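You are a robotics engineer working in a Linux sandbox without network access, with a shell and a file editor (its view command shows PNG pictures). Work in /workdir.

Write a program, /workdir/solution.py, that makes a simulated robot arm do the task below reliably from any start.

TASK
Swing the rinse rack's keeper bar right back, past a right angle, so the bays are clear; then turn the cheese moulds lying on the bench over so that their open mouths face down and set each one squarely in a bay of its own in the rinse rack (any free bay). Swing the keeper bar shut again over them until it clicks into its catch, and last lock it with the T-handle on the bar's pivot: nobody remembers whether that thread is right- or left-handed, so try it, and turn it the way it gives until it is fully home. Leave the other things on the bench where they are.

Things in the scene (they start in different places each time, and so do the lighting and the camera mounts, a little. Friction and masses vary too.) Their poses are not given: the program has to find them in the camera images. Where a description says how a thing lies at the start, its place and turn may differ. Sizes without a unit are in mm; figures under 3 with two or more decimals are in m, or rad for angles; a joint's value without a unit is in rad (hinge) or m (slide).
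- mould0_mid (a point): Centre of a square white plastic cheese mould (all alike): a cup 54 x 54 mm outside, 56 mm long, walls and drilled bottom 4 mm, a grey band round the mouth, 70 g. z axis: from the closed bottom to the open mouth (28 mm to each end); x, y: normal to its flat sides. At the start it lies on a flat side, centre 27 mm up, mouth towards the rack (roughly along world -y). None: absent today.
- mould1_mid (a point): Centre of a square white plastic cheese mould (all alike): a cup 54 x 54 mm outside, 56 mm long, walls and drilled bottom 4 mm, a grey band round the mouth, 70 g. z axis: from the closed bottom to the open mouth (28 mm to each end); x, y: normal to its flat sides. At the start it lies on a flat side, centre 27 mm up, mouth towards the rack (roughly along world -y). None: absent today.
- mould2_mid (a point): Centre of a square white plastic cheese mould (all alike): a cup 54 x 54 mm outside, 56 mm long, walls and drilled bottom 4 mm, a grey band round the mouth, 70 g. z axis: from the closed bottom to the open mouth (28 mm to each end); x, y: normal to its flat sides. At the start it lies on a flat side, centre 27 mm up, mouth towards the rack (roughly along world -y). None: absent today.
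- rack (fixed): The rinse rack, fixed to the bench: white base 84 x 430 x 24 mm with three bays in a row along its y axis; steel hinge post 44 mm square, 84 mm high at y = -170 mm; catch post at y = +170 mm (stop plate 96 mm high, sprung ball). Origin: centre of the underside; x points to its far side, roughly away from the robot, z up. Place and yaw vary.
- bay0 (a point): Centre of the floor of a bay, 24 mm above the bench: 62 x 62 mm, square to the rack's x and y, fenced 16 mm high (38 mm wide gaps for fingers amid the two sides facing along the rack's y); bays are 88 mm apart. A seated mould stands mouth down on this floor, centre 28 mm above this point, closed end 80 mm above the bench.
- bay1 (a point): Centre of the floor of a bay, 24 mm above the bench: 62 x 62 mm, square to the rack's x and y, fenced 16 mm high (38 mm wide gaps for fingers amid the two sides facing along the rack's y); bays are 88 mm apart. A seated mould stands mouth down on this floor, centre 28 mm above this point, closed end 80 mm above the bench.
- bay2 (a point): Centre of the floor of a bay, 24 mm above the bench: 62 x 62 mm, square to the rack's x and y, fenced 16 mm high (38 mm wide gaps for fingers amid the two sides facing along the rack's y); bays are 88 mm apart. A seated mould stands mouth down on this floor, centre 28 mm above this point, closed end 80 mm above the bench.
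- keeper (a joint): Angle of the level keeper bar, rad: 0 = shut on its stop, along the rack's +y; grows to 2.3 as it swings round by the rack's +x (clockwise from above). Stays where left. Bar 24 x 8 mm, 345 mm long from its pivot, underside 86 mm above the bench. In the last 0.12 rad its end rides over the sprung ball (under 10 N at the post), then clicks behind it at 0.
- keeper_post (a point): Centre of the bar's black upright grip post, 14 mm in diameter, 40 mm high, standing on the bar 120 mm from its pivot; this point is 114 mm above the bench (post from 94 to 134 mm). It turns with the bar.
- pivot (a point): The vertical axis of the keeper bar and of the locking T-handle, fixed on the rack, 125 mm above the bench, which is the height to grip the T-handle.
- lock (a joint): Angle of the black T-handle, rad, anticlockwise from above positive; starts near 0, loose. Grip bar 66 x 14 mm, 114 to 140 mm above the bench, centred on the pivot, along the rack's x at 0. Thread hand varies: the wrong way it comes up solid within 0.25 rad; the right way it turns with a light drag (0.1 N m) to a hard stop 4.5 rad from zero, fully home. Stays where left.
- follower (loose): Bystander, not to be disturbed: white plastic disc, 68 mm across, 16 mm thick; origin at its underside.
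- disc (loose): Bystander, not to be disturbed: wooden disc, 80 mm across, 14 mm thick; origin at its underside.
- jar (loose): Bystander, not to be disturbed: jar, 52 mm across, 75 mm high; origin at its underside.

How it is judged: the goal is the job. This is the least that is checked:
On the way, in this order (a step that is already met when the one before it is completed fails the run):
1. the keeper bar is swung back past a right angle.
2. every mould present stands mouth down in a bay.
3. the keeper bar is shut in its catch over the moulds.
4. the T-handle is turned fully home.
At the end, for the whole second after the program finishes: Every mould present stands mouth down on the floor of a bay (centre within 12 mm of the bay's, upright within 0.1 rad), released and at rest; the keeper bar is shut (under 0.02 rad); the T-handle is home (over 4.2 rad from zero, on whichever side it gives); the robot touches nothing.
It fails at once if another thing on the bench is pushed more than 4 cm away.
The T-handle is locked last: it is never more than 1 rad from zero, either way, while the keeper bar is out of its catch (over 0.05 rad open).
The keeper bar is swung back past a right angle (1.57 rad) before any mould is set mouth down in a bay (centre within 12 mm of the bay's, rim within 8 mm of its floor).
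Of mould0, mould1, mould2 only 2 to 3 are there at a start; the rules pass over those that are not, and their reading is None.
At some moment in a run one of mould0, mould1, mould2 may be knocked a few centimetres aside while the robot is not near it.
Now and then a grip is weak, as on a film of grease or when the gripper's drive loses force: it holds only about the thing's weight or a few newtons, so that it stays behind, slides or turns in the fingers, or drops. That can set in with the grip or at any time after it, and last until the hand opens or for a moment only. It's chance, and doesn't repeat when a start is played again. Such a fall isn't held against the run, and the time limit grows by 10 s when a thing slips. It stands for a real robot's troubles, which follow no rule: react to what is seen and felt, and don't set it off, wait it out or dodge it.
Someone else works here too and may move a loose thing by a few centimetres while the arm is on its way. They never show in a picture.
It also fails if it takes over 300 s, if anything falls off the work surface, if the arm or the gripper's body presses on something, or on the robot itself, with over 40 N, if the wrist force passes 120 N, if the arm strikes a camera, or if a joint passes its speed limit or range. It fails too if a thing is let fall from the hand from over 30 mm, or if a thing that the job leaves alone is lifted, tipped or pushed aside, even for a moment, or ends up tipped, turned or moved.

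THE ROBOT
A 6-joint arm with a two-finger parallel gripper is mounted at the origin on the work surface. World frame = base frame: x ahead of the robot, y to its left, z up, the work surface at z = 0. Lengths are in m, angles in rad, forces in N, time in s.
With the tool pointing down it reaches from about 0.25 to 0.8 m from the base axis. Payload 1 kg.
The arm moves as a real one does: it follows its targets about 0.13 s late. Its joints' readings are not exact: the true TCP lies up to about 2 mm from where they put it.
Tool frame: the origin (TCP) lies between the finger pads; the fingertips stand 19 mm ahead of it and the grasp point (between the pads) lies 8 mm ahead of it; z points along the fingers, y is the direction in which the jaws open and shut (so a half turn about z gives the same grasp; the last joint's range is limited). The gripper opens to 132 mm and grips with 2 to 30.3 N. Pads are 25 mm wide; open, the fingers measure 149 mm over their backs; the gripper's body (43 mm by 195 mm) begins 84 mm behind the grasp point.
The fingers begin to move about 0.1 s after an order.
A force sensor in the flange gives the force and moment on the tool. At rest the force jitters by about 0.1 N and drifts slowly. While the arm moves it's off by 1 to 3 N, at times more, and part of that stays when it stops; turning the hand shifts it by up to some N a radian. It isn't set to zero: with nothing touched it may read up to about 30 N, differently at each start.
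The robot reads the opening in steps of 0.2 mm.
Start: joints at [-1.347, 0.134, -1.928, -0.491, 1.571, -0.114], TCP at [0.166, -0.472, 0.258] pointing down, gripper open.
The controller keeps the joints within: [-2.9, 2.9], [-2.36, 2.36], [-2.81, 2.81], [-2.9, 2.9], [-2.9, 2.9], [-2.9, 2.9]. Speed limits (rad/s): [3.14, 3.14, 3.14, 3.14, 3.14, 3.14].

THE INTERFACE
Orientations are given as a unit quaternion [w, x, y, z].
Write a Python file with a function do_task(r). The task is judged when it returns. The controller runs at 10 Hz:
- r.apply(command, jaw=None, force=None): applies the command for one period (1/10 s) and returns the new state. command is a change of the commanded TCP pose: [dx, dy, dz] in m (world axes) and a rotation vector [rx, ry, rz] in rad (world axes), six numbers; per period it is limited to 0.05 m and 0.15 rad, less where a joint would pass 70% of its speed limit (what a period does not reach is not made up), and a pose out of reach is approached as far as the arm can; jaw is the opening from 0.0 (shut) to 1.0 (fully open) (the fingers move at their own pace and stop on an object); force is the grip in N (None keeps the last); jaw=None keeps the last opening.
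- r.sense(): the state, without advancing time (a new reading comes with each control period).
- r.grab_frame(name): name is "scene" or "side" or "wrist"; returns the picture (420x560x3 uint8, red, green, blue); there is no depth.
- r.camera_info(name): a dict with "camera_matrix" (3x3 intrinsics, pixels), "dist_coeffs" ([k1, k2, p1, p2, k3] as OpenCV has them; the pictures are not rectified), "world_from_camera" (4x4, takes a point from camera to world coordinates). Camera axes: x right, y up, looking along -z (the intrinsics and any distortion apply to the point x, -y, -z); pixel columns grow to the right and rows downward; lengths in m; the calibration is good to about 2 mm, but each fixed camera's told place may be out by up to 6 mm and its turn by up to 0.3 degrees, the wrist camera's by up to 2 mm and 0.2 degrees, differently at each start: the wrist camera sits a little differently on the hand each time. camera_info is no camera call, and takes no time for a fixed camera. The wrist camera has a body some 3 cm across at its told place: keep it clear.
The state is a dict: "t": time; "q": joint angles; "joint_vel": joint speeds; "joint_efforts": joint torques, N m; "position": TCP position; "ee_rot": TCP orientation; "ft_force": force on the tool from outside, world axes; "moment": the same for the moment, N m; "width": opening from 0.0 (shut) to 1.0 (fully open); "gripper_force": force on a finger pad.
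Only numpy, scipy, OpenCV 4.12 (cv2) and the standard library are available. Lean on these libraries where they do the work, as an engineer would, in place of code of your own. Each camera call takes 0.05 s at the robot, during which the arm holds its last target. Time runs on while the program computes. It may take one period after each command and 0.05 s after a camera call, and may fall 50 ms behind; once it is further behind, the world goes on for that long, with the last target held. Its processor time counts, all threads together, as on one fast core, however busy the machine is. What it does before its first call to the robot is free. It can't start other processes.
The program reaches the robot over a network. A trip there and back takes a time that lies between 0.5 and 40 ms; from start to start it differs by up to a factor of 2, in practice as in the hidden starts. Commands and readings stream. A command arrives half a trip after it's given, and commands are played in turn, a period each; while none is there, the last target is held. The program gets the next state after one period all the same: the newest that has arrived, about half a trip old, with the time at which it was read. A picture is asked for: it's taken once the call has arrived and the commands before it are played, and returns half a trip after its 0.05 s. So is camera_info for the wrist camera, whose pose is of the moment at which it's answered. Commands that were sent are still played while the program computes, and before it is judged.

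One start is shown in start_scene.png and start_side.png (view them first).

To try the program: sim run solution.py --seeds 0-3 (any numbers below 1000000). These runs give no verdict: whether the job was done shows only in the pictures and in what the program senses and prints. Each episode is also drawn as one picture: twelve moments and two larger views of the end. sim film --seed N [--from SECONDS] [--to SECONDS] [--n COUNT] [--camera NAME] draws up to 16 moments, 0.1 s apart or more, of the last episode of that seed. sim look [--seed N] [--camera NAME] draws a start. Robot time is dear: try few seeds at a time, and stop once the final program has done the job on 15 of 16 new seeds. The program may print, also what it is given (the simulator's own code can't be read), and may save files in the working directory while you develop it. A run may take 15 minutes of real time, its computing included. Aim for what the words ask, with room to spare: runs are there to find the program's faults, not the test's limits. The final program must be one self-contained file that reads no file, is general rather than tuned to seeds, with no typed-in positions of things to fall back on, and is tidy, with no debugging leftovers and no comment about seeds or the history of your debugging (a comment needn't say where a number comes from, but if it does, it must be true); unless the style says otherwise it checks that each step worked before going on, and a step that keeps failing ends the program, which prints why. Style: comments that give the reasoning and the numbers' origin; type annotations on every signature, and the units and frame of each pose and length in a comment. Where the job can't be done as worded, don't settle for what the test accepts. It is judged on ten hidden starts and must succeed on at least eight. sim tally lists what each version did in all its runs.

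View /workdir/start_scene.png

View /workdir/start_side.png

```bash
cd /workdir; ls -la; sim --help; sim run --help; sim look --help; sim film --help; nproc; python3 -V
```

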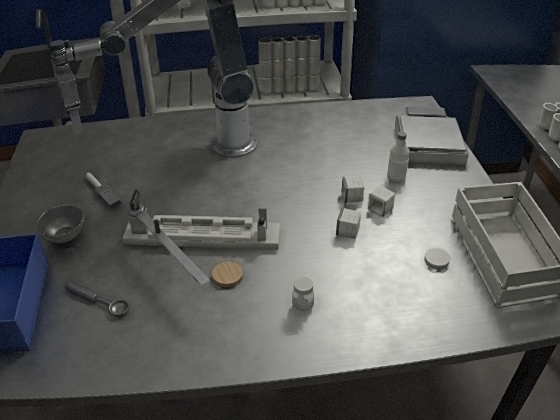

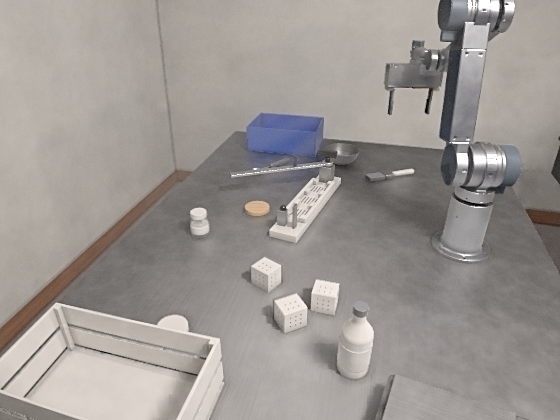

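```text
total 624
drwxr-xr-x  3 agent agent   4096 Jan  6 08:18 .
drwxr-xr-x 23 root  root    4096 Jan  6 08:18 ..
drwxr-xr-x  2 agent agent   4096 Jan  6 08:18 pics
-rw-r--r--  1 agent agent 323914 Jan  1  1970 start_scene.png
-rw-r--r--  1 agent agent 295448 Jan  1  1970 start_side.png
usage: sim [-h] {run,look,film,tally} ...

positional arguments:
  {run,look,film,tally}

options:
  -h, --help            show this help message and exit
usage: sim run [-h] [--seeds SEEDS] [--film] program

positional arguments:
  program

options:
  -h, --help     show this help message and exit
  --seeds SEEDS
  --film
usage: sim look [-h] [--seed SEED] [--camera CAMERA]

options:
  -h, --help       show this help message and exit
  --seed SEED
  --camera CAMERA
usage: sim film [-h] [--seed SEED] [--from START] [--to STOP] [--n N]
                [--camera CAMERA]

options:
  -h, --help       show this help message and exit
  --seed SEED
  --from START
  --to STOP
  --n N
  --camera CAMERA
4
Python 3.13.15
```

```bash
cd /workdir; for s in 1 2 3; do sim look --seed $s; done; sim look --seed 1 --camera wrist; ls pics; sim tally
```

```text
picture: /workdir/pics/look_1.png
picture: /workdir/pics/look_2.png
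picture: /workdir/pics/look_3.png
picture: /workdir/pics/look_4.png
look_1.png
look_2.png
look_3.png
look_4.png
no runs yet
```

View /workdir/pics/look_1.png

View /workdir/pics/look_2.png

View /workdir/pics/look_3.png

View /workdir/pics/look_4.png

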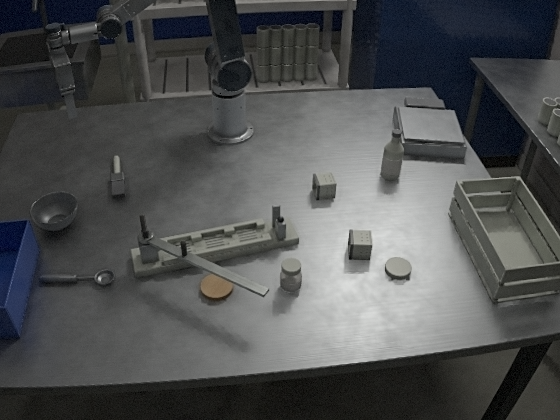

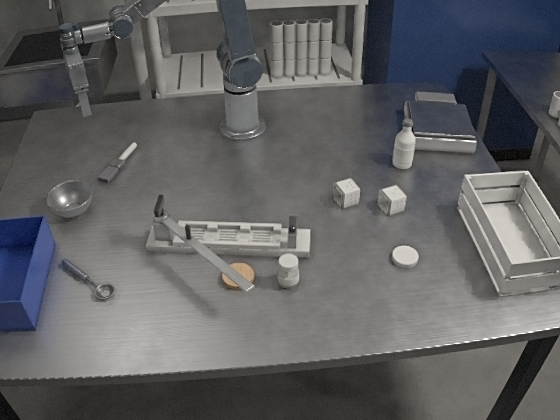

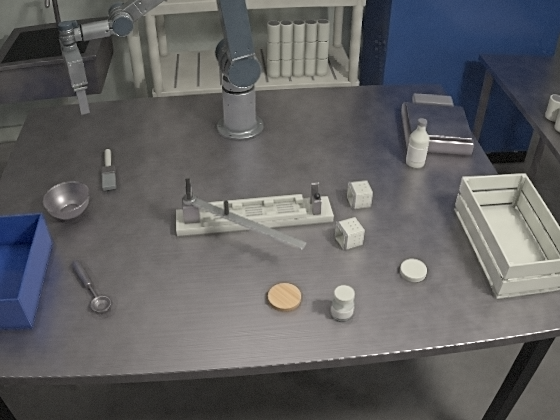

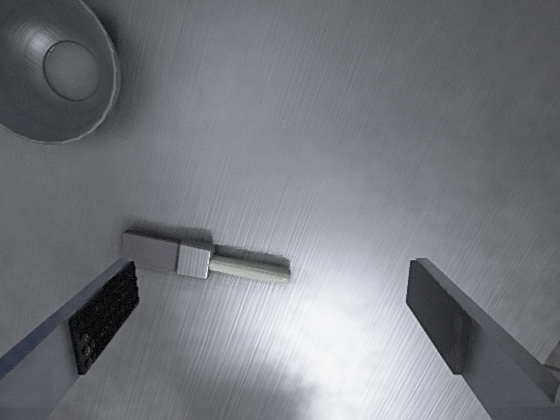

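```bash
mkdir -p /workdir/dev/data; cd /workdir; cat > dev/probe.py <<'E'
import numpy as np, pickle, time, os
from scipy.spatial.transform import Rotation as Ro
def R(s): q=s['ee_rot']; return Ro.from_quat([q[1],q[2],q[3],q[0]])
def do_task(r):
    log=[];fr=[]
    s=r.sense(); print(s)
    P=[np.array(s['position']),R(s)]
    def snap(names):
        for n in names:
            fr.append((n,r.grab_frame(n),r.camera_info(n),r.sense()))
    def go(p,rot,jaw=None):
        d=np.array(p)-P[0]; w=(rot*P[1].inv()).as_rotvec()
        n=int(max(np.linalg.norm(d)/0.025,np.linalg.norm(w)/0.08,1))+3
        u=np.diff((1-np.cos(np.linspace(0,np.pi,n+1)))/2)
        for k in u: log.append(r.apply(np.r_[d*k,w*k],jaw))
        for k in range(5): log.append(r.apply(np.zeros(6)))
        P[0]=np.array(p);P[1]=rot
        s=log[-1]; print(np.round(s['t'],1),np.round(s['position']-P[0],4),np.round((R(s)*rot.inv()).as_rotvec(),4),np.round(s['q'],2),np.round(s['ft_force'],1))
    snap(['scene','side','wrist'])
    for f in fr: print(f[0],f[2])
    R0=P[1]; print(R0.as_matrix())
    ci=fr[2][2]; T=np.array(ci['world_from_camera'])
    print('cam in tool',R0.inv().apply(T[:3,3]-P[0]),R0.as_matrix().T@T[:3,:3])
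    Z=lambda a:Ro.from_rotvec([0,0,a])
    go([0.35,-0.2,0.28],R0);snap(['wrist'])
    go([0.40,-0.05,0.28],R0);snap(['wrist'])
    go([0.40,0.12,0.28],R0);snap(['wrist'])
    go([0.40,0.3,0.28],R0);snap(['wrist','scene','side'])
    go([0.40,0.3,0.25],Ro.from_rotvec([-0.5,0,0])*R0);snap(['wrist'])
    go([0.35,0.0,0.25],Ro.from_rotvec([0,-0.6,0])*Z(0.5)*R0,0.5);snap(['wrist','scene','side'])
    pickle.dump((log,fr),open('/workdir/dev/data/probe_%d.pkl'%len(os.listdir('/workdir/dev/data')),'wb'))
E
sim run dev/probe.py --seeds 1
```

```text
seed 1: ran (11.79 s)
  peaks (forces smoothed over 0.04 s; joint_speed as a share of its limit): {'wrist_N': 0.73, 'joint_speed': 0.58}
  printed:
    {'t': 0.0, 'q': array([-1.34679993,  0.13447584, -1.92932138, -0.49062849,  1.57079962,
           -0.11379909]), 'joint_vel': array([-1.91297506e-04, -1.12179827e-05, -4.00161933e-04, -6.02243516e-05,
            1.04125811e-03,  8.88593924e-04]), 'joint_efforts': array([ 6.24494297e-03, -1.69907805e+01,  9.55521438e+00, -1.93713506e+00,
            8.62929877e-03,  6.84731146e-03]), 'position': array([ 0.16556641, -0.47121268,  0.25659493]), 'ee_rot': array([-7.92530484e-04,  8.15906274e-01, -5.78182969e-01, -8.82590169e-04]), 'ft_force': array([ 1.26947891, -8.33468223, -3.74935208]), 'moment': array([ 0.02395249, -0.00035304,  0.01646497]), 'gripper_force': 0.0, 'width': 1.0007663125948405}
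    scene {'camera_matrix': array([[571.96539251,   0.        , 272.75370077],
           [  0.        , 571.96539251, 212.92234214],
           [  0.        ,   0.        ,   1.        ]]), 'dist_coeffs': array([-0.24760828,  0.        ,  0.        ,  0.        ,  0.        ]), 'world_from_camera': array([[ 0.11774782, -0.65077231,  0.75008723,  1.6289985 ],
           [ 0.99301152,  0.07109684, -0.09419849, -0.05476148],
           [ 0.00797294,  0.75593693,  0.6545959 ,  1.03890788],
           [ 0.        ,  0.        ,  0.        ,  1.        ]])}
    side {'camera_matrix': array([[414.08640333,   0.        , 272.68044519],
           [  0.        , 414.08640333, 204.44117065],
           [  0.        ,   0.        ,   1.        ]]), 'dist_coeffs': array([-0.08514578,  0.        ,  0.        ,  0.        ,  0.        ]), 'world_from_camera': array([[-0.96440062,  0.10765379, -0.24154109,  0.26649722],
           [-0.26371297, -0.45945234,  0.84815035,  1.05046502],
           [-0.01967002,  0.88165424,  0.47148583,  0.6412963 ],
           [ 0.        ,  0.        ,  0.        ,  1.        ]])}
    wrist {'camera_matrix': array([[347.46913101,   0.        , 281.225927  ],
           [  0.        , 347.46913101, 216.58244207],
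           [  0.        ,   0.        ,   1.        ]]), 'dist_coeffs': array([0.0025382, 0.       , 0.       , 0.       , 0.       ]), 'world_from_camera': array([[-0.9433798 ,  0.31773874,  0.09527146,  0.18848656],
           [-0.33171044, -0.90505496, -0.2661648 , -0.54620942],
           [ 0.00165504, -0.28269703,  0.95920782,  0.39228728],
           [ 0.        ,  0.        ,  0.        ,  1.        ]])}
    [[ 3.31407351e-01 -9.43487622e-01 -5.23766456e-04]
     [-9.43484824e-01 -3.31407653e-01  2.31385840e-03]
     [-2.35667697e-03 -2.72663980e-04 -9.99997186e-01]]
    cam in tool [ 0.0780344   0.00319261 -0.1358775 ] [[ 3.16864947e-04  9.59872800e-01  2.80435568e-01]
     [ 9.99998090e-01  2.36657609e-04 -1.93993061e-03]
     [-1.92845384e-03  2.80435647e-01 -9.59870892e-01]]
    2.3 [-0.0001 -0.0006  0.0018] [-0.0038 -0.0024 -0.0005] [-0.66 -0.17 -2.15 -0.41  1.57  0.57] [ 1.4 -8.  -3.8]
    3.7 [-0.     -0.0007  0.0009] [-0.0022 -0.0002 -0.0005] [-0.27 -0.17 -2.15 -0.41  1.57  0.97] [ 1.2 -8.3 -3.9]
    5.2 [ 0.0001 -0.0008  0.001 ] [-0.0023 -0.0006 -0.0007] [ 0.15 -0.13 -2.11 -0.41  1.57  1.39] [ 1.4 -8.5 -3.6]
    6.7 [ 0.0002 -0.0008  0.0012] [-0.002  -0.0011 -0.0006] [ 0.53  0.1  -1.88 -0.42  1.57  1.76] [ 1.4 -8.6 -3.5]
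    8.3 [ 0.0001 -0.0006  0.001 ] [-0.0024 -0.0006  0.0001] [ 0.68  0.29 -1.67 -0.06  1.19  1.97] [ 1.4 -4.8 -1.4]
    10.3 [0.0003 0.0001 0.001 ] [-0.0017 -0.0015  0.0007] [-0.24 -0.21 -2.78 -1.58  1.71  0.53] [-0.2 -5.4 -1.2]
seed 1 drawn, picture: /workdir/pics/film_1_1.png
1 run
```

```bash
cd /workdir; cat > dev/show.py <<'E'
import pickle,cv2,numpy as np,sys
log,fr=pickle.load(open('dev/data/probe_0.pkl','rb'))
w=[f[1] for f in fr if f[0]=='wrist'][1:]
im=np.vstack([np.hstack(w[:3]),np.hstack(w[3:6])])
cv2.imwrite('dev/a.png',im[...,::-1])
w=[f[1] for f in fr if f[0]!='wrist'][2:]
cv2.imwrite('dev/b.png',np.vstack([np.hstack(w[:2]),np.hstack(w[2:4])])[...,::-1])
E
python3 dev/show.py
cat > dev/fk.py <<'E'
import pickle,numpy as np
from scipy.spatial.transform import Rotation as Ro
from scipy.optimize import least_squares
log,fr=pickle.load(open('dev/data/probe_0.pkl','rb'))
Q=np.array([s['q'] for s in log]);P=np.array([s['position'] for s in log]);R=Ro.from_quat([np.roll(s['ee_rot'],-1) for s in log])
import itertools
def rot(ax,a): return Ro.from_rotvec(np.outer(a,ax))
X,Y,Z=np.eye(3)
for sg in itertools.product([1,-1],repeat=5):
  for a5,a6 in [(Z,X),(X,Z),(Z,Y),(X,Y),(Z,Z),(X,X)]:
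    rs=[rot(Z,Q[:,0])]
    for i,ax in enumerate([Y,Y,Y,a5,a6]): rs.append(rs[-1]*rot(ax*sg[i],Q[:,i+1]))
    E=rs[-1].inv()*R; m=E.mean(); e=(E*m.inv()).magnitude().max()
    if e<0.02:
        print(sg,a5,a6,e,np.round(m.as_matrix(),3))
        A=np.concatenate([x.as_matrix() for x in rs],2).reshape(-1,18)
        sol=np.linalg.lstsq(A,P.ravel(),rcond=1e-6)[0]; print(np.round(sol.reshape(6,3),4),np.abs(A@sol-P.ravel()).max())
for s in log[:28]: print(round(s['t'],3),np.round(s['position'],4),np.round(s['ft_force'],1))
E
python3 dev/fk.py
```

View /workdir/dev/a.png

View /workdir/dev/b.png

```text
(1, -1, 1, 1, -1) [0. 0. 1.] [0. 1. 0.] 6.425880329391634e-16 [[ 0. -1.  0.]
 [-0.  0. -1.]
 [ 1.  0. -0.]]
[[-0.      0.0142  0.2508]
 [-0.      0.0142  0.3629]
 [-0.      0.0142  0.3313]
 [-0.      0.0142  0.0781]
 [ 0.     -0.0983  0.0781]
 [ 0.     -0.0983 -0.    ]] 4.440892098500626e-16
0.258 [ 0.1656 -0.4712  0.2567] [ 1.3 -8.1 -4.2]
0.358 [ 0.1666 -0.4699  0.258 ] [ 0.8 -8.8 -3.8]
0.458 [ 0.1714 -0.4627  0.2586] [ 0.4 -8.9 -3.8]
0.558 [ 0.1799 -0.4504  0.2595] [ 1.7 -7.9 -2.8]
0.658 [ 0.1916 -0.4342  0.2613] [ 1.3 -8.7 -4.4]
0.758 [ 0.2053 -0.4144  0.2632] [ 1.1 -8.  -5.4]
0.858 [ 0.2209 -0.3916  0.2652] [ 0.1 -8.5 -4.9]
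0.958 [ 0.238  -0.3666  0.2674] [ 2.3 -8.8 -4.7]
1.058 [ 0.2558 -0.3405  0.2697] [-0.3 -9.1 -2.9]
1.158 [ 0.2736 -0.3142  0.272 ] [-0.1 -9.2 -5.3]
1.258 [ 0.2909 -0.2887  0.2743] [ 1.3 -7.3 -4.1]
1.358 [ 0.3069 -0.265   0.2763] [ 2.  -8.1 -3.1]
1.458 [ 0.321  -0.244   0.2781] [ 2.1 -6.8 -4.6]
1.558 [ 0.3324 -0.2262  0.2789] [ 1.  -7.9 -3.5]
1.658 [ 0.3405 -0.2122  0.2786] [ 1.2 -7.  -4.5]
1.758 [ 0.3456 -0.2033  0.2786] [ 0.7 -8.2 -4.1]
1.858 [ 0.3486 -0.2003  0.2803] [ 1.1 -7.9 -2.9]
1.958 [ 0.3495 -0.2003  0.2814] [ 1.3 -8.6 -3.7]
2.058 [ 0.3496 -0.2004  0.2817] [ 1.1 -8.2 -3.8]
2.158 [ 0.3498 -0.2005  0.2819] [ 1.2 -8.3 -4.1]
2.258 [ 0.3499 -0.2006  0.2818] [ 1.4 -8.  -3.8]
2.417 [ 0.3502 -0.2002  0.2812] [ 1.  -8.6 -3.6]
2.517 [ 0.3523 -0.1962  0.2811] [ 0.7 -8.8 -2.9]
2.617 [ 0.3573 -0.1853  0.2813] [ 1.9 -8.8 -2.4]
2.717 [ 0.3638 -0.1667  0.2813] [ 1.5 -9.9 -3.2]
2.817 [ 0.3716 -0.1433  0.2814] [ 0.5 -9.2 -2.4]
2.917 [ 0.3801 -0.1179  0.2814] [ 0.6 -9.2 -4. ]
3.017 [ 0.387  -0.0929  0.2814] [ 1.6 -8.4 -4. ]
```

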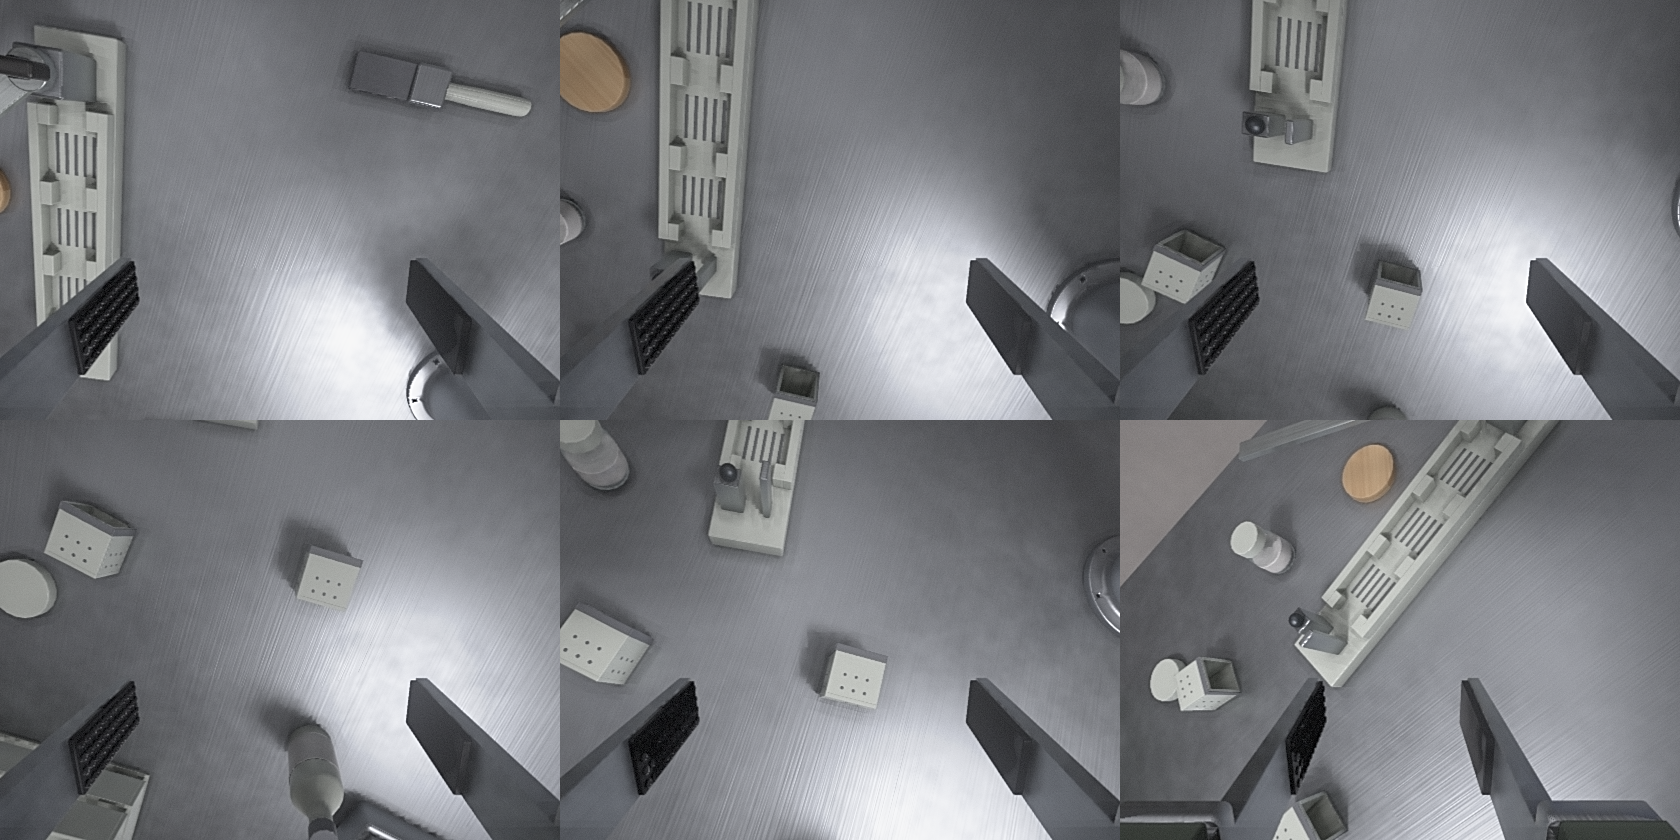

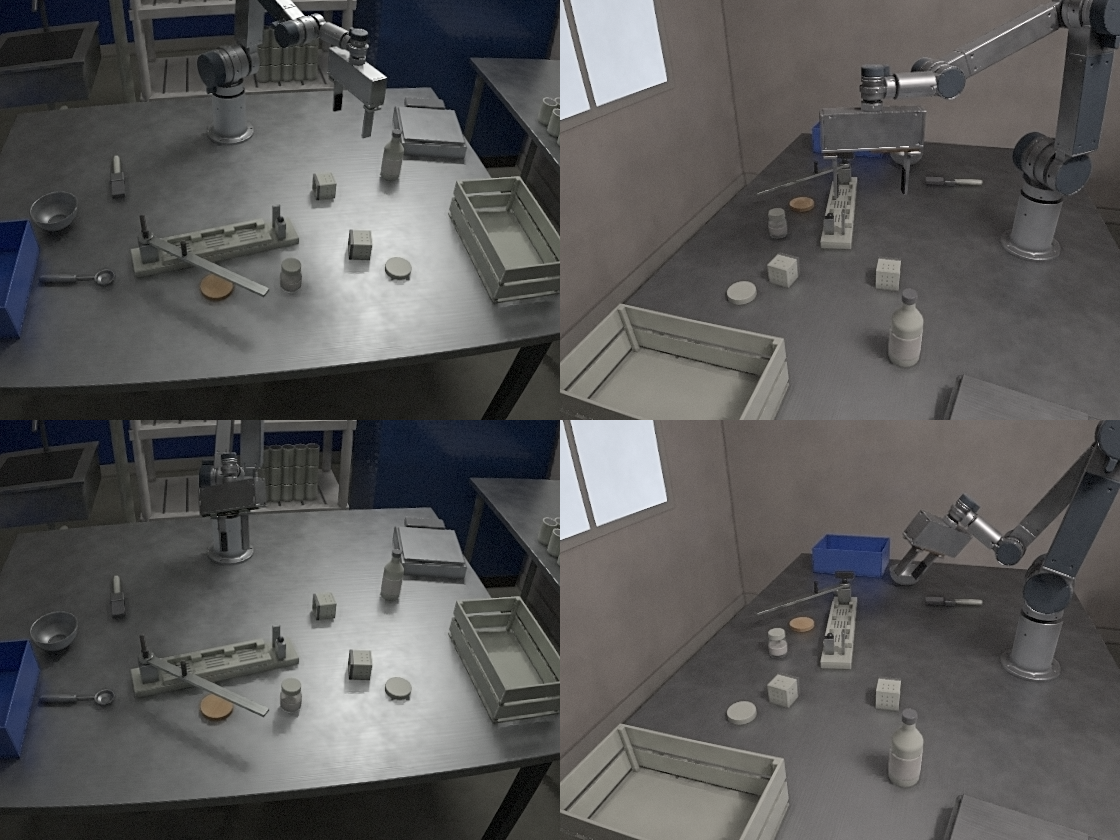

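```bash
cd /workdir; python3 - <<'E'
s=open('dev/probe.py').read()
a=s.index("    snap(['scene','side','wrist'])")
s=s[:a].replace("print(s)","pass").replace("    s=r.sense(); pass\n","    for k in range(4): s=r.apply(np.zeros(6))\n")+'''    snap(['scene','side'])
    R0=Ro.from_rotvec([np.pi,0,0])
    go([0.5,-0.13,0.24],R0);snap(['wrist'])
    go([0.5,0.10,0.24],R0);snap(['wrist'])
    go([0.47,0.32,0.26],R0);snap(['wrist'])
    pickle.dump((log,fr),open('/workdir/dev/data/survey_%d.pkl'%int(abs(fr[0][2]['camera_matrix'][0,0])*1000),'wb'))
'''
open('dev/probe2.py','w').write(s)
E
sim run dev/probe2.py --seeds 2-7 | grep -v '^    '; ls dev/data
cat > dev/show.py <<'E'
import pickle,cv2,numpy as np,glob
rows=[]
for f in sorted(glob.glob('dev/data/survey*')):
    log,fr=pickle.load(open(f,'rb'))
    rows.append(np.hstack([fr[i][1] for i in (0,2,4)]))
cv2.imwrite('dev/a.png',np.vstack(rows[:3])[...,::-1]);cv2.imwrite('dev/b.png',np.vstack(rows[3:])[...,::-1])
E
python3 dev/show.py
```

View /workdir/dev/a.png

View /workdir/dev/b.png

```text
seed 2: ran (7.97 s)
  peaks (forces smoothed over 0.04 s; joint_speed as a share of its limit): {'wrist_N': 0.72, 'joint_speed': 0.24}
  printed:
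seed 3: ran (7.97 s)
  peaks (forces smoothed over 0.04 s; joint_speed as a share of its limit): {'wrist_N': 0.73, 'joint_speed': 0.24}; upsets: ['mould1 was moved 25 mm at 4.3 s']
  printed:
seed 4: ran (7.97 s)
  peaks (forces smoothed over 0.04 s; joint_speed as a share of its limit): {'wrist_N': 0.73, 'joint_speed': 0.24}
  printed:
seed 5: ran (7.98 s)
  peaks (forces smoothed over 0.04 s; joint_speed as a share of its limit): {'wrist_N': 0.73, 'joint_speed': 0.24}
  printed:
seed 6: ran (8.02 s)
  peaks (forces smoothed over 0.04 s; joint_speed as a share of its limit): {'wrist_N': 0.73, 'joint_speed': 0.24}
  printed:
seed 7: ran (7.97 s)
  peaks (forces smoothed over 0.04 s; joint_speed as a share of its limit): {'wrist_N': 0.73, 'joint_speed': 0.24}
  printed:
seed 2 drawn, picture: /workdir/pics/film_7_2.png
seed 3 drawn, picture: /workdir/pics/film_7_3.png
seed 4 drawn, picture: /workdir/pics/film_7_4.png
seed 5 drawn, picture: /workdir/pics/film_7_5.png
seed 6 drawn, picture: /workdir/pics/film_7_6.png
seed 7 drawn, picture: /workdir/pics/film_7_7.png
6 run
probe_0.pkl
survey_571965.pkl
Traceback (most recent call last):
  File "/workdir/dev/show.py", line 6, in <module>
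    cv2.imwrite('dev/a.png',np.vstack(rows[:3])[...,::-1]);cv2.imwrite('dev/b.png',np.vstack(rows[3:])[...,::-1])
                                                                                   ~~~~~~~~~^^^^^^^^^^
ValueError: need at least one array to concatenate
```

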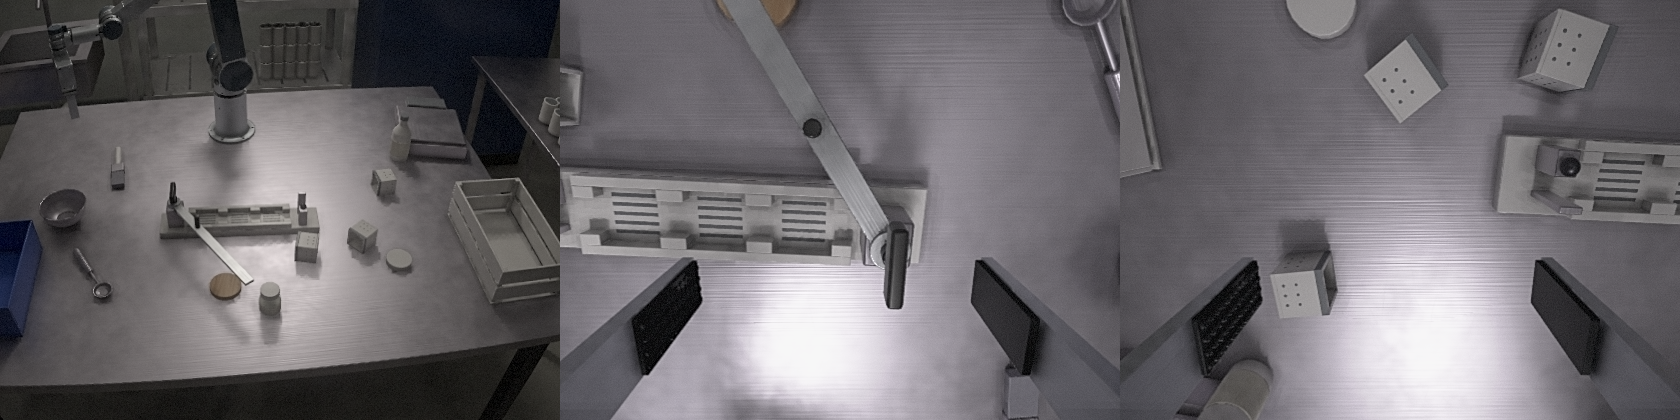

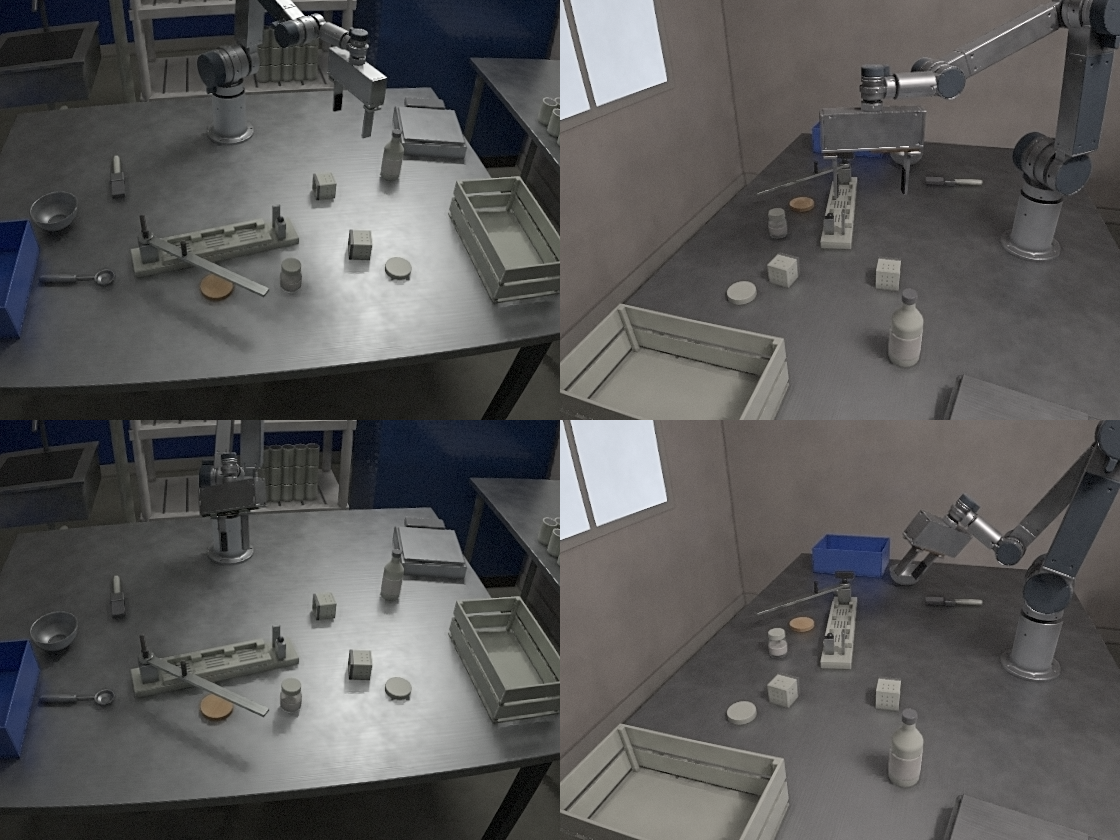

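```bash
cd /workdir; python3 - <<'E'
s=open('dev/probe2.py').read()
a=s.index("    go([0.5,-0.13")
s=s[:a]+'''    for p in [(0.48,-0.18),(0.48,-0.02),(0.62,0.0),(0.62,0.16),(0.58,0.30),(0.54,0.44),(0.44,0.50),(0.32,0.48),(0.34,0.34),(0.46,0.33),(0.46,0.17)]:
        go([*p,0.28],R0);snap(['wrist'])
    pickle.dump((log,fr),open('/workdir/dev/data/grid_%d.pkl'%int(fr[0][2]['world_from_camera'][0][3]*1e5),'wb'))
'''
open('dev/probe2.py','w').write(s)
E
sim run dev/probe2.py --seeds 5-7 | tail -20; ls dev/data
cat > dev/show.py <<'E'
import pickle,cv2,numpy as np,glob
rows=[]
for f in sorted(glob.glob('dev/data/grid*')):
    log,fr=pickle.load(open(f,'rb'))
    rows.append(np.hstack([fr[i][1] for i in (0,3,11)]))
cv2.imwrite('dev/a.png',np.vstack(rows[:3])[...,::-1])
E
python3 dev/show.py
```

View /workdir/dev/a.png

```text
    15.2 [ 0.0001 -0.0009  0.0012] [ 0.     -0.0031 -0.0005] [ 0.52  0.27 -1.68 -0.38  1.57  0.52] [-11.4  10.1   1.5]
    16.7 [ 0.0001 -0.0003  0.0008] [-0.0003 -0.0021  0.0006] [ 0.24  0.08 -1.91 -0.42  1.57  0.24] [-11.4  10.4   1.4]
seed 7: ran (17.9 s)
  peaks (forces smoothed over 0.04 s; joint_speed as a share of its limit): {'wrist_N': 0.92, 'joint_speed': 0.28}
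  printed:
    3.0 [-0.0001 -0.0008  0.001 ] [-0.0004 -0.0025 -0.0006] [-0.47  0.14 -1.85 -0.42  1.57 -0.47] [-1.4 -6.3  1. ]
    4.5 [ 0.0002 -0.0004  0.0009] [ 0.0005 -0.0022  0.    ] [-0.16  0.05 -1.94 -0.43  1.57 -0.16] [-1.3 -6.7  0.7]
    5.8 [-0.0001 -0.0007  0.0013] [-0.0003 -0.0033 -0.0003] [-0.09  0.42 -1.48 -0.33  1.57 -0.09] [-1.8 -6.4  1. ]
    7.3 [ 0.0001 -0.0006  0.001 ] [-0.0004 -0.0026 -0.0001] [ 0.16  0.47 -1.4  -0.3   1.57  0.16] [-1.5 -6.6  1.3]
    8.6 [ 0.0001 -0.0006  0.001 ] [-0.0003 -0.0025 -0.0001] [ 0.39  0.5  -1.35 -0.28  1.57  0.39] [-1.1 -6.7  1. ]
    10.0 [-0.     -0.0005  0.001 ] [-0.0004 -0.0025  0.0002] [ 0.6   0.63 -1.15 -0.21  1.57  0.6 ] [-1.3 -6.6  0.9]
    11.2 [ 0.0001 -0.0004  0.0005] [-0.0006 -0.0019  0.0001] [ 0.76  0.54 -1.29 -0.26  1.57  0.76] [-1.  -6.2  0.7]
    12.5 [ 0.0008 -0.0008  0.001 ] [-0.0001 -0.0027 -0.0011] [ 0.88  0.3  -1.64 -0.37  1.57  0.88] [-1.2 -6.2  0.8]
    13.8 [-0.0001 -0.0002  0.0007] [-0.0009 -0.0023  0.0009] [ 0.67  0.05 -1.94 -0.42  1.57  0.67] [-1.6 -6.1  0.8]
    15.1 [ 0.0001 -0.0009  0.0012] [-0.0001 -0.0031 -0.0005] [ 0.52  0.27 -1.68 -0.38  1.57  0.52] [-1.4 -6.5  1.2]
    16.6 [ 0.0001 -0.0003  0.0008] [-0.0003 -0.0021  0.0006] [ 0.24  0.08 -1.91 -0.42  1.57  0.24] [-1.2 -5.7  0.5]
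seed 5 drawn, picture: /workdir/pics/film_10_5.png
seed 6 drawn, picture: /workdir/pics/film_10_6.png
seed 7 drawn, picture: /workdir/pics/film_10_7.png
3 run
grid_162045.pkl
grid_162786.pkl
grid_163253.pkl
probe_0.pkl
survey_571965.pkl
```

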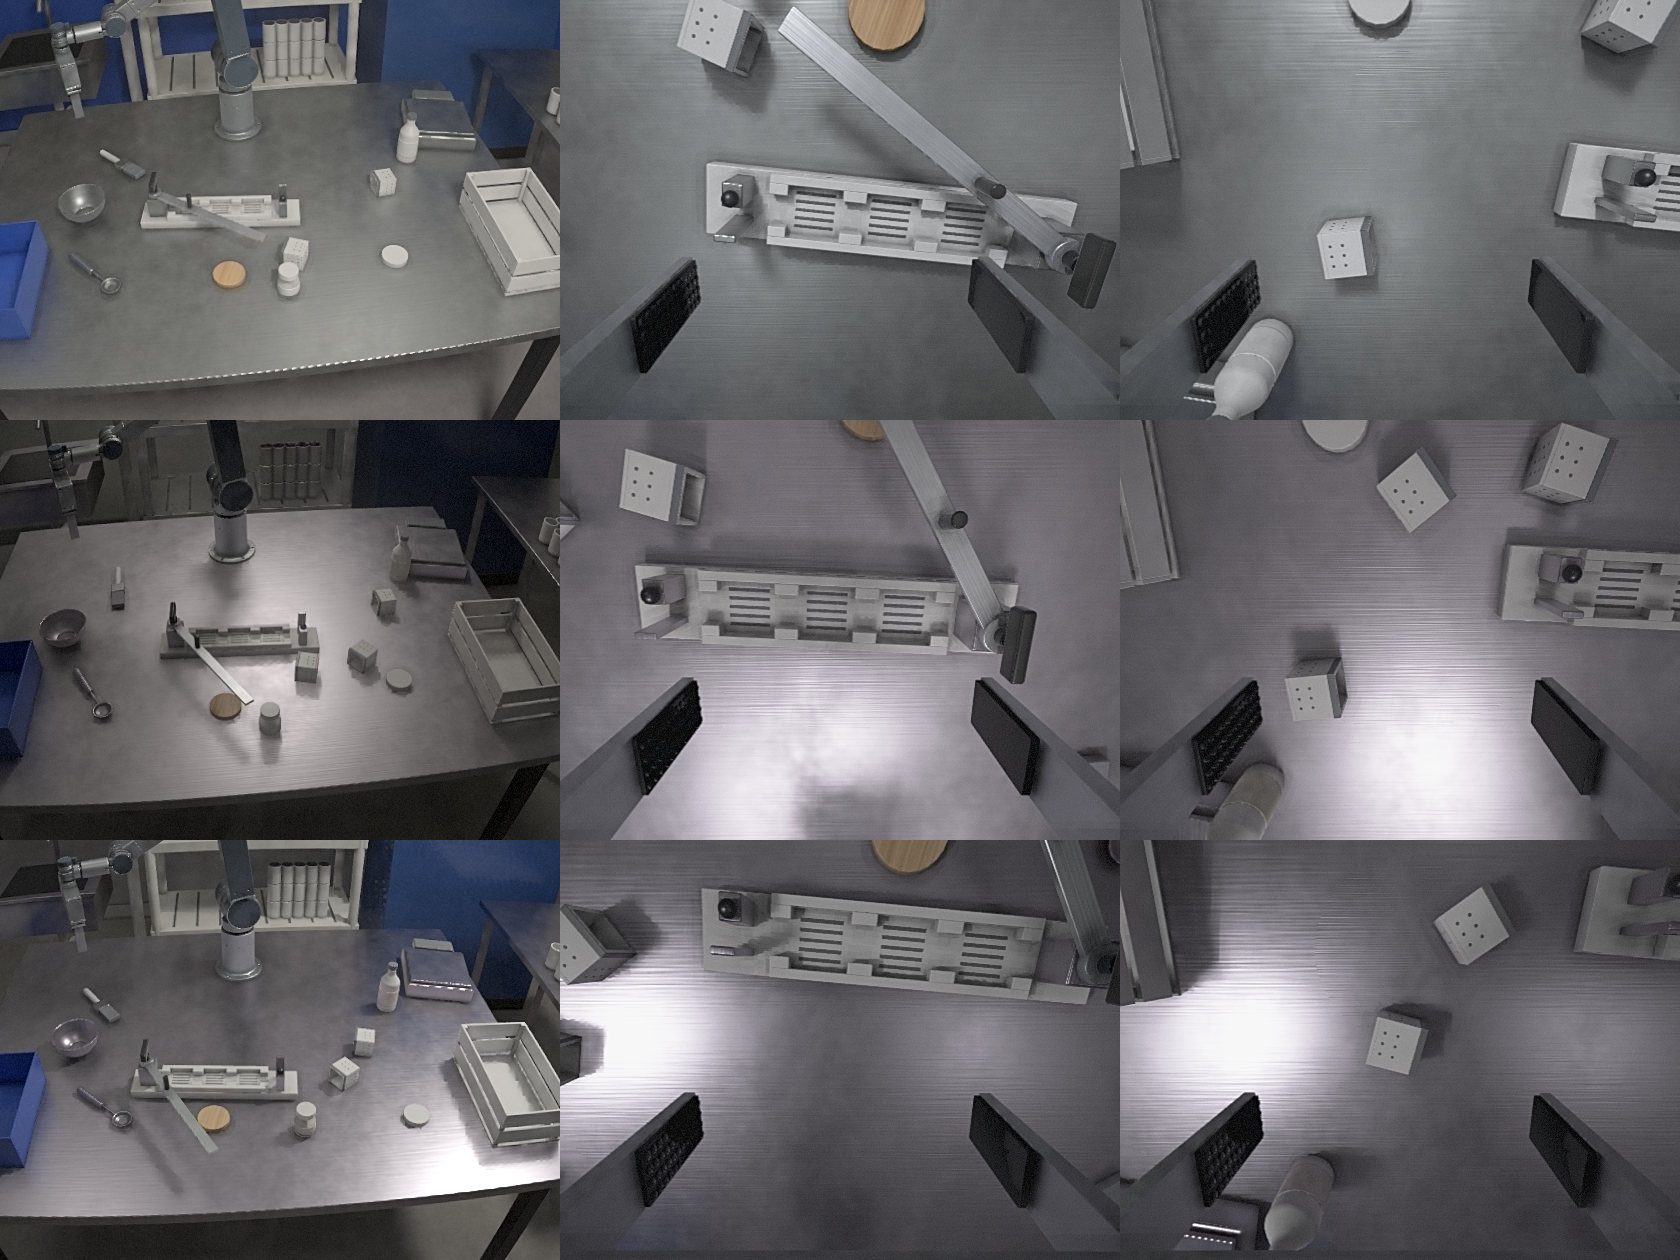

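```bash
cd /workdir; cat > dev/o.py <<'E'
import pickle,cv2,numpy as np,glob,time
from scipy.spatial.transform import Rotation as Ro
class V:
    def __init__(s,f):
        s.K=f[2]['camera_matrix'];s.img=cv2.undistort(f[1],s.K,f[2]['dist_coeffs']);s.T=f[2]['world_from_camera']
        s.P=s.K@np.diag([1,-1,-1])@np.linalg.inv(s.T)[:3]
        s.g=cv2.cvtColor(s.img,cv2.COLOR_RGB2GRAY).astype(np.float32)
        m=np.ones(s.g.shape,np.uint8)
        cv2.fillPoly(m,[np.array([(0,340),(120,250),(148,250),(148,305),(60,420),(0,420)]),np.array([(560,355),(440,250),(400,250),(400,310),(485,420),(560,420)])],0)
        m[405:]=0
        s.m=m
    def warp(s,im,o,ex,ey,size,fl=cv2.INTER_LINEAR):
        H=s.P@np.array([[*ex,0],[*ey,0],[*o,1]]).T
        return cv2.warpPerspective(im,H,size,flags=fl|cv2.WARP_INVERSE_MAP)
def load(f): return [V(x) for x in pickle.load(open(f,'rb'))[1] if x[0]=='wrist']
def fuse(vs,z,o=(0.15,-0.35),res=0.001,size=(650,1000),yaw=0):
    c,s=np.cos(yaw),np.sin(yaw)
    a=[(v.warp(v.g,(*o,z),(res*c,res*s,0),(-res*s,res*c,0),size,cv2.INTER_CUBIC),v.warp(v.m,(*o,z),(res*c,res*s,0),(-res*s,res*c,0),size,0)) for v in vs]
    return sum(g*m for g,m in a)/np.maximum(1,sum(m for g,m in a))
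if __name__=='__main__':
    vs=load(sorted(glob.glob('dev/data/grid*'))[1])
    cv2.imwrite('dev/a.png',np.hstack([fuse(vs,z) for z in (0.024,0.054)])*1.3)
E
python3 dev/o.py
```

View /workdir/dev/a.png

```text
[ WARN:0@0.315] global loadsave.cpp:1063 imwrite_ Unsupported depth image for selected encoder is fallbacked to CV_8U.
```

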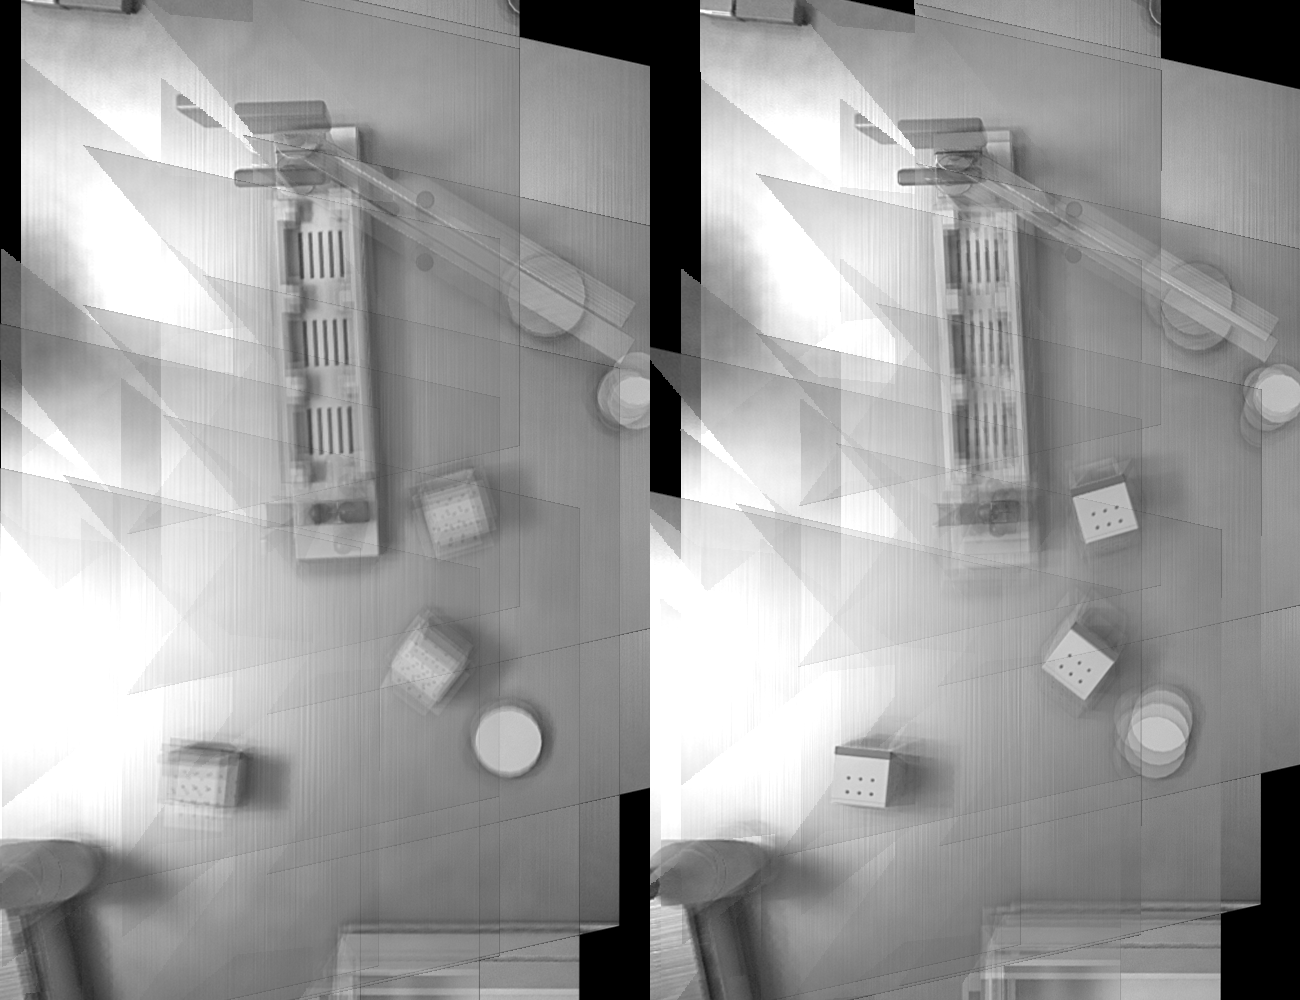

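```bash
cd /workdir; cat > dev/o2.py <<'E'
from o import *
vs=load(sorted(glob.glob('dev/data/grid*'))[1])
def crop(c,yaw,z,w,h,res):
    R=np.array([[np.cos(yaw),-np.sin(yaw)],[np.sin(yaw),np.cos(yaw)]])
    o=np.array(c)-R@[w/2,h/2]
    im=fuse(vs,z,o,res,(int(round(w/res)),int(round(h/res))),yaw)
    im=cv2.cvtColor(np.clip(im*1.4,0,255).astype(np.uint8),cv2.COLOR_GRAY2BGR)
    for k in range(-30,30):
        x=int((w/2+k*.01)/res);y=int((h/2+k*.01)/res)
        cv2.line(im,(x,0),(x,14 if k%5==0 else 6),(0,0,255));cv2.line(im,(0,y),(14 if k%5==0 else 6,y),(0,0,255))
    return im
a=[crop((0.477,-0.008),-0.051,z,0.12,0.46,0.0004) for z in (0.024,0.040,0.084,0.096)]
b=crop((0.363,0.425),0.05,0.054,0.08,0.08,0.0002)
b=np.vstack([b,crop((0.605,0.162),-0.25,0.054,0.08,0.08,0.0002),np.zeros((350,400,3),np.uint8)])
cv2.imwrite('dev/a.png',np.hstack(a+[b]))
E
python3 dev/o2.py
```

View /workdir/dev/a.png

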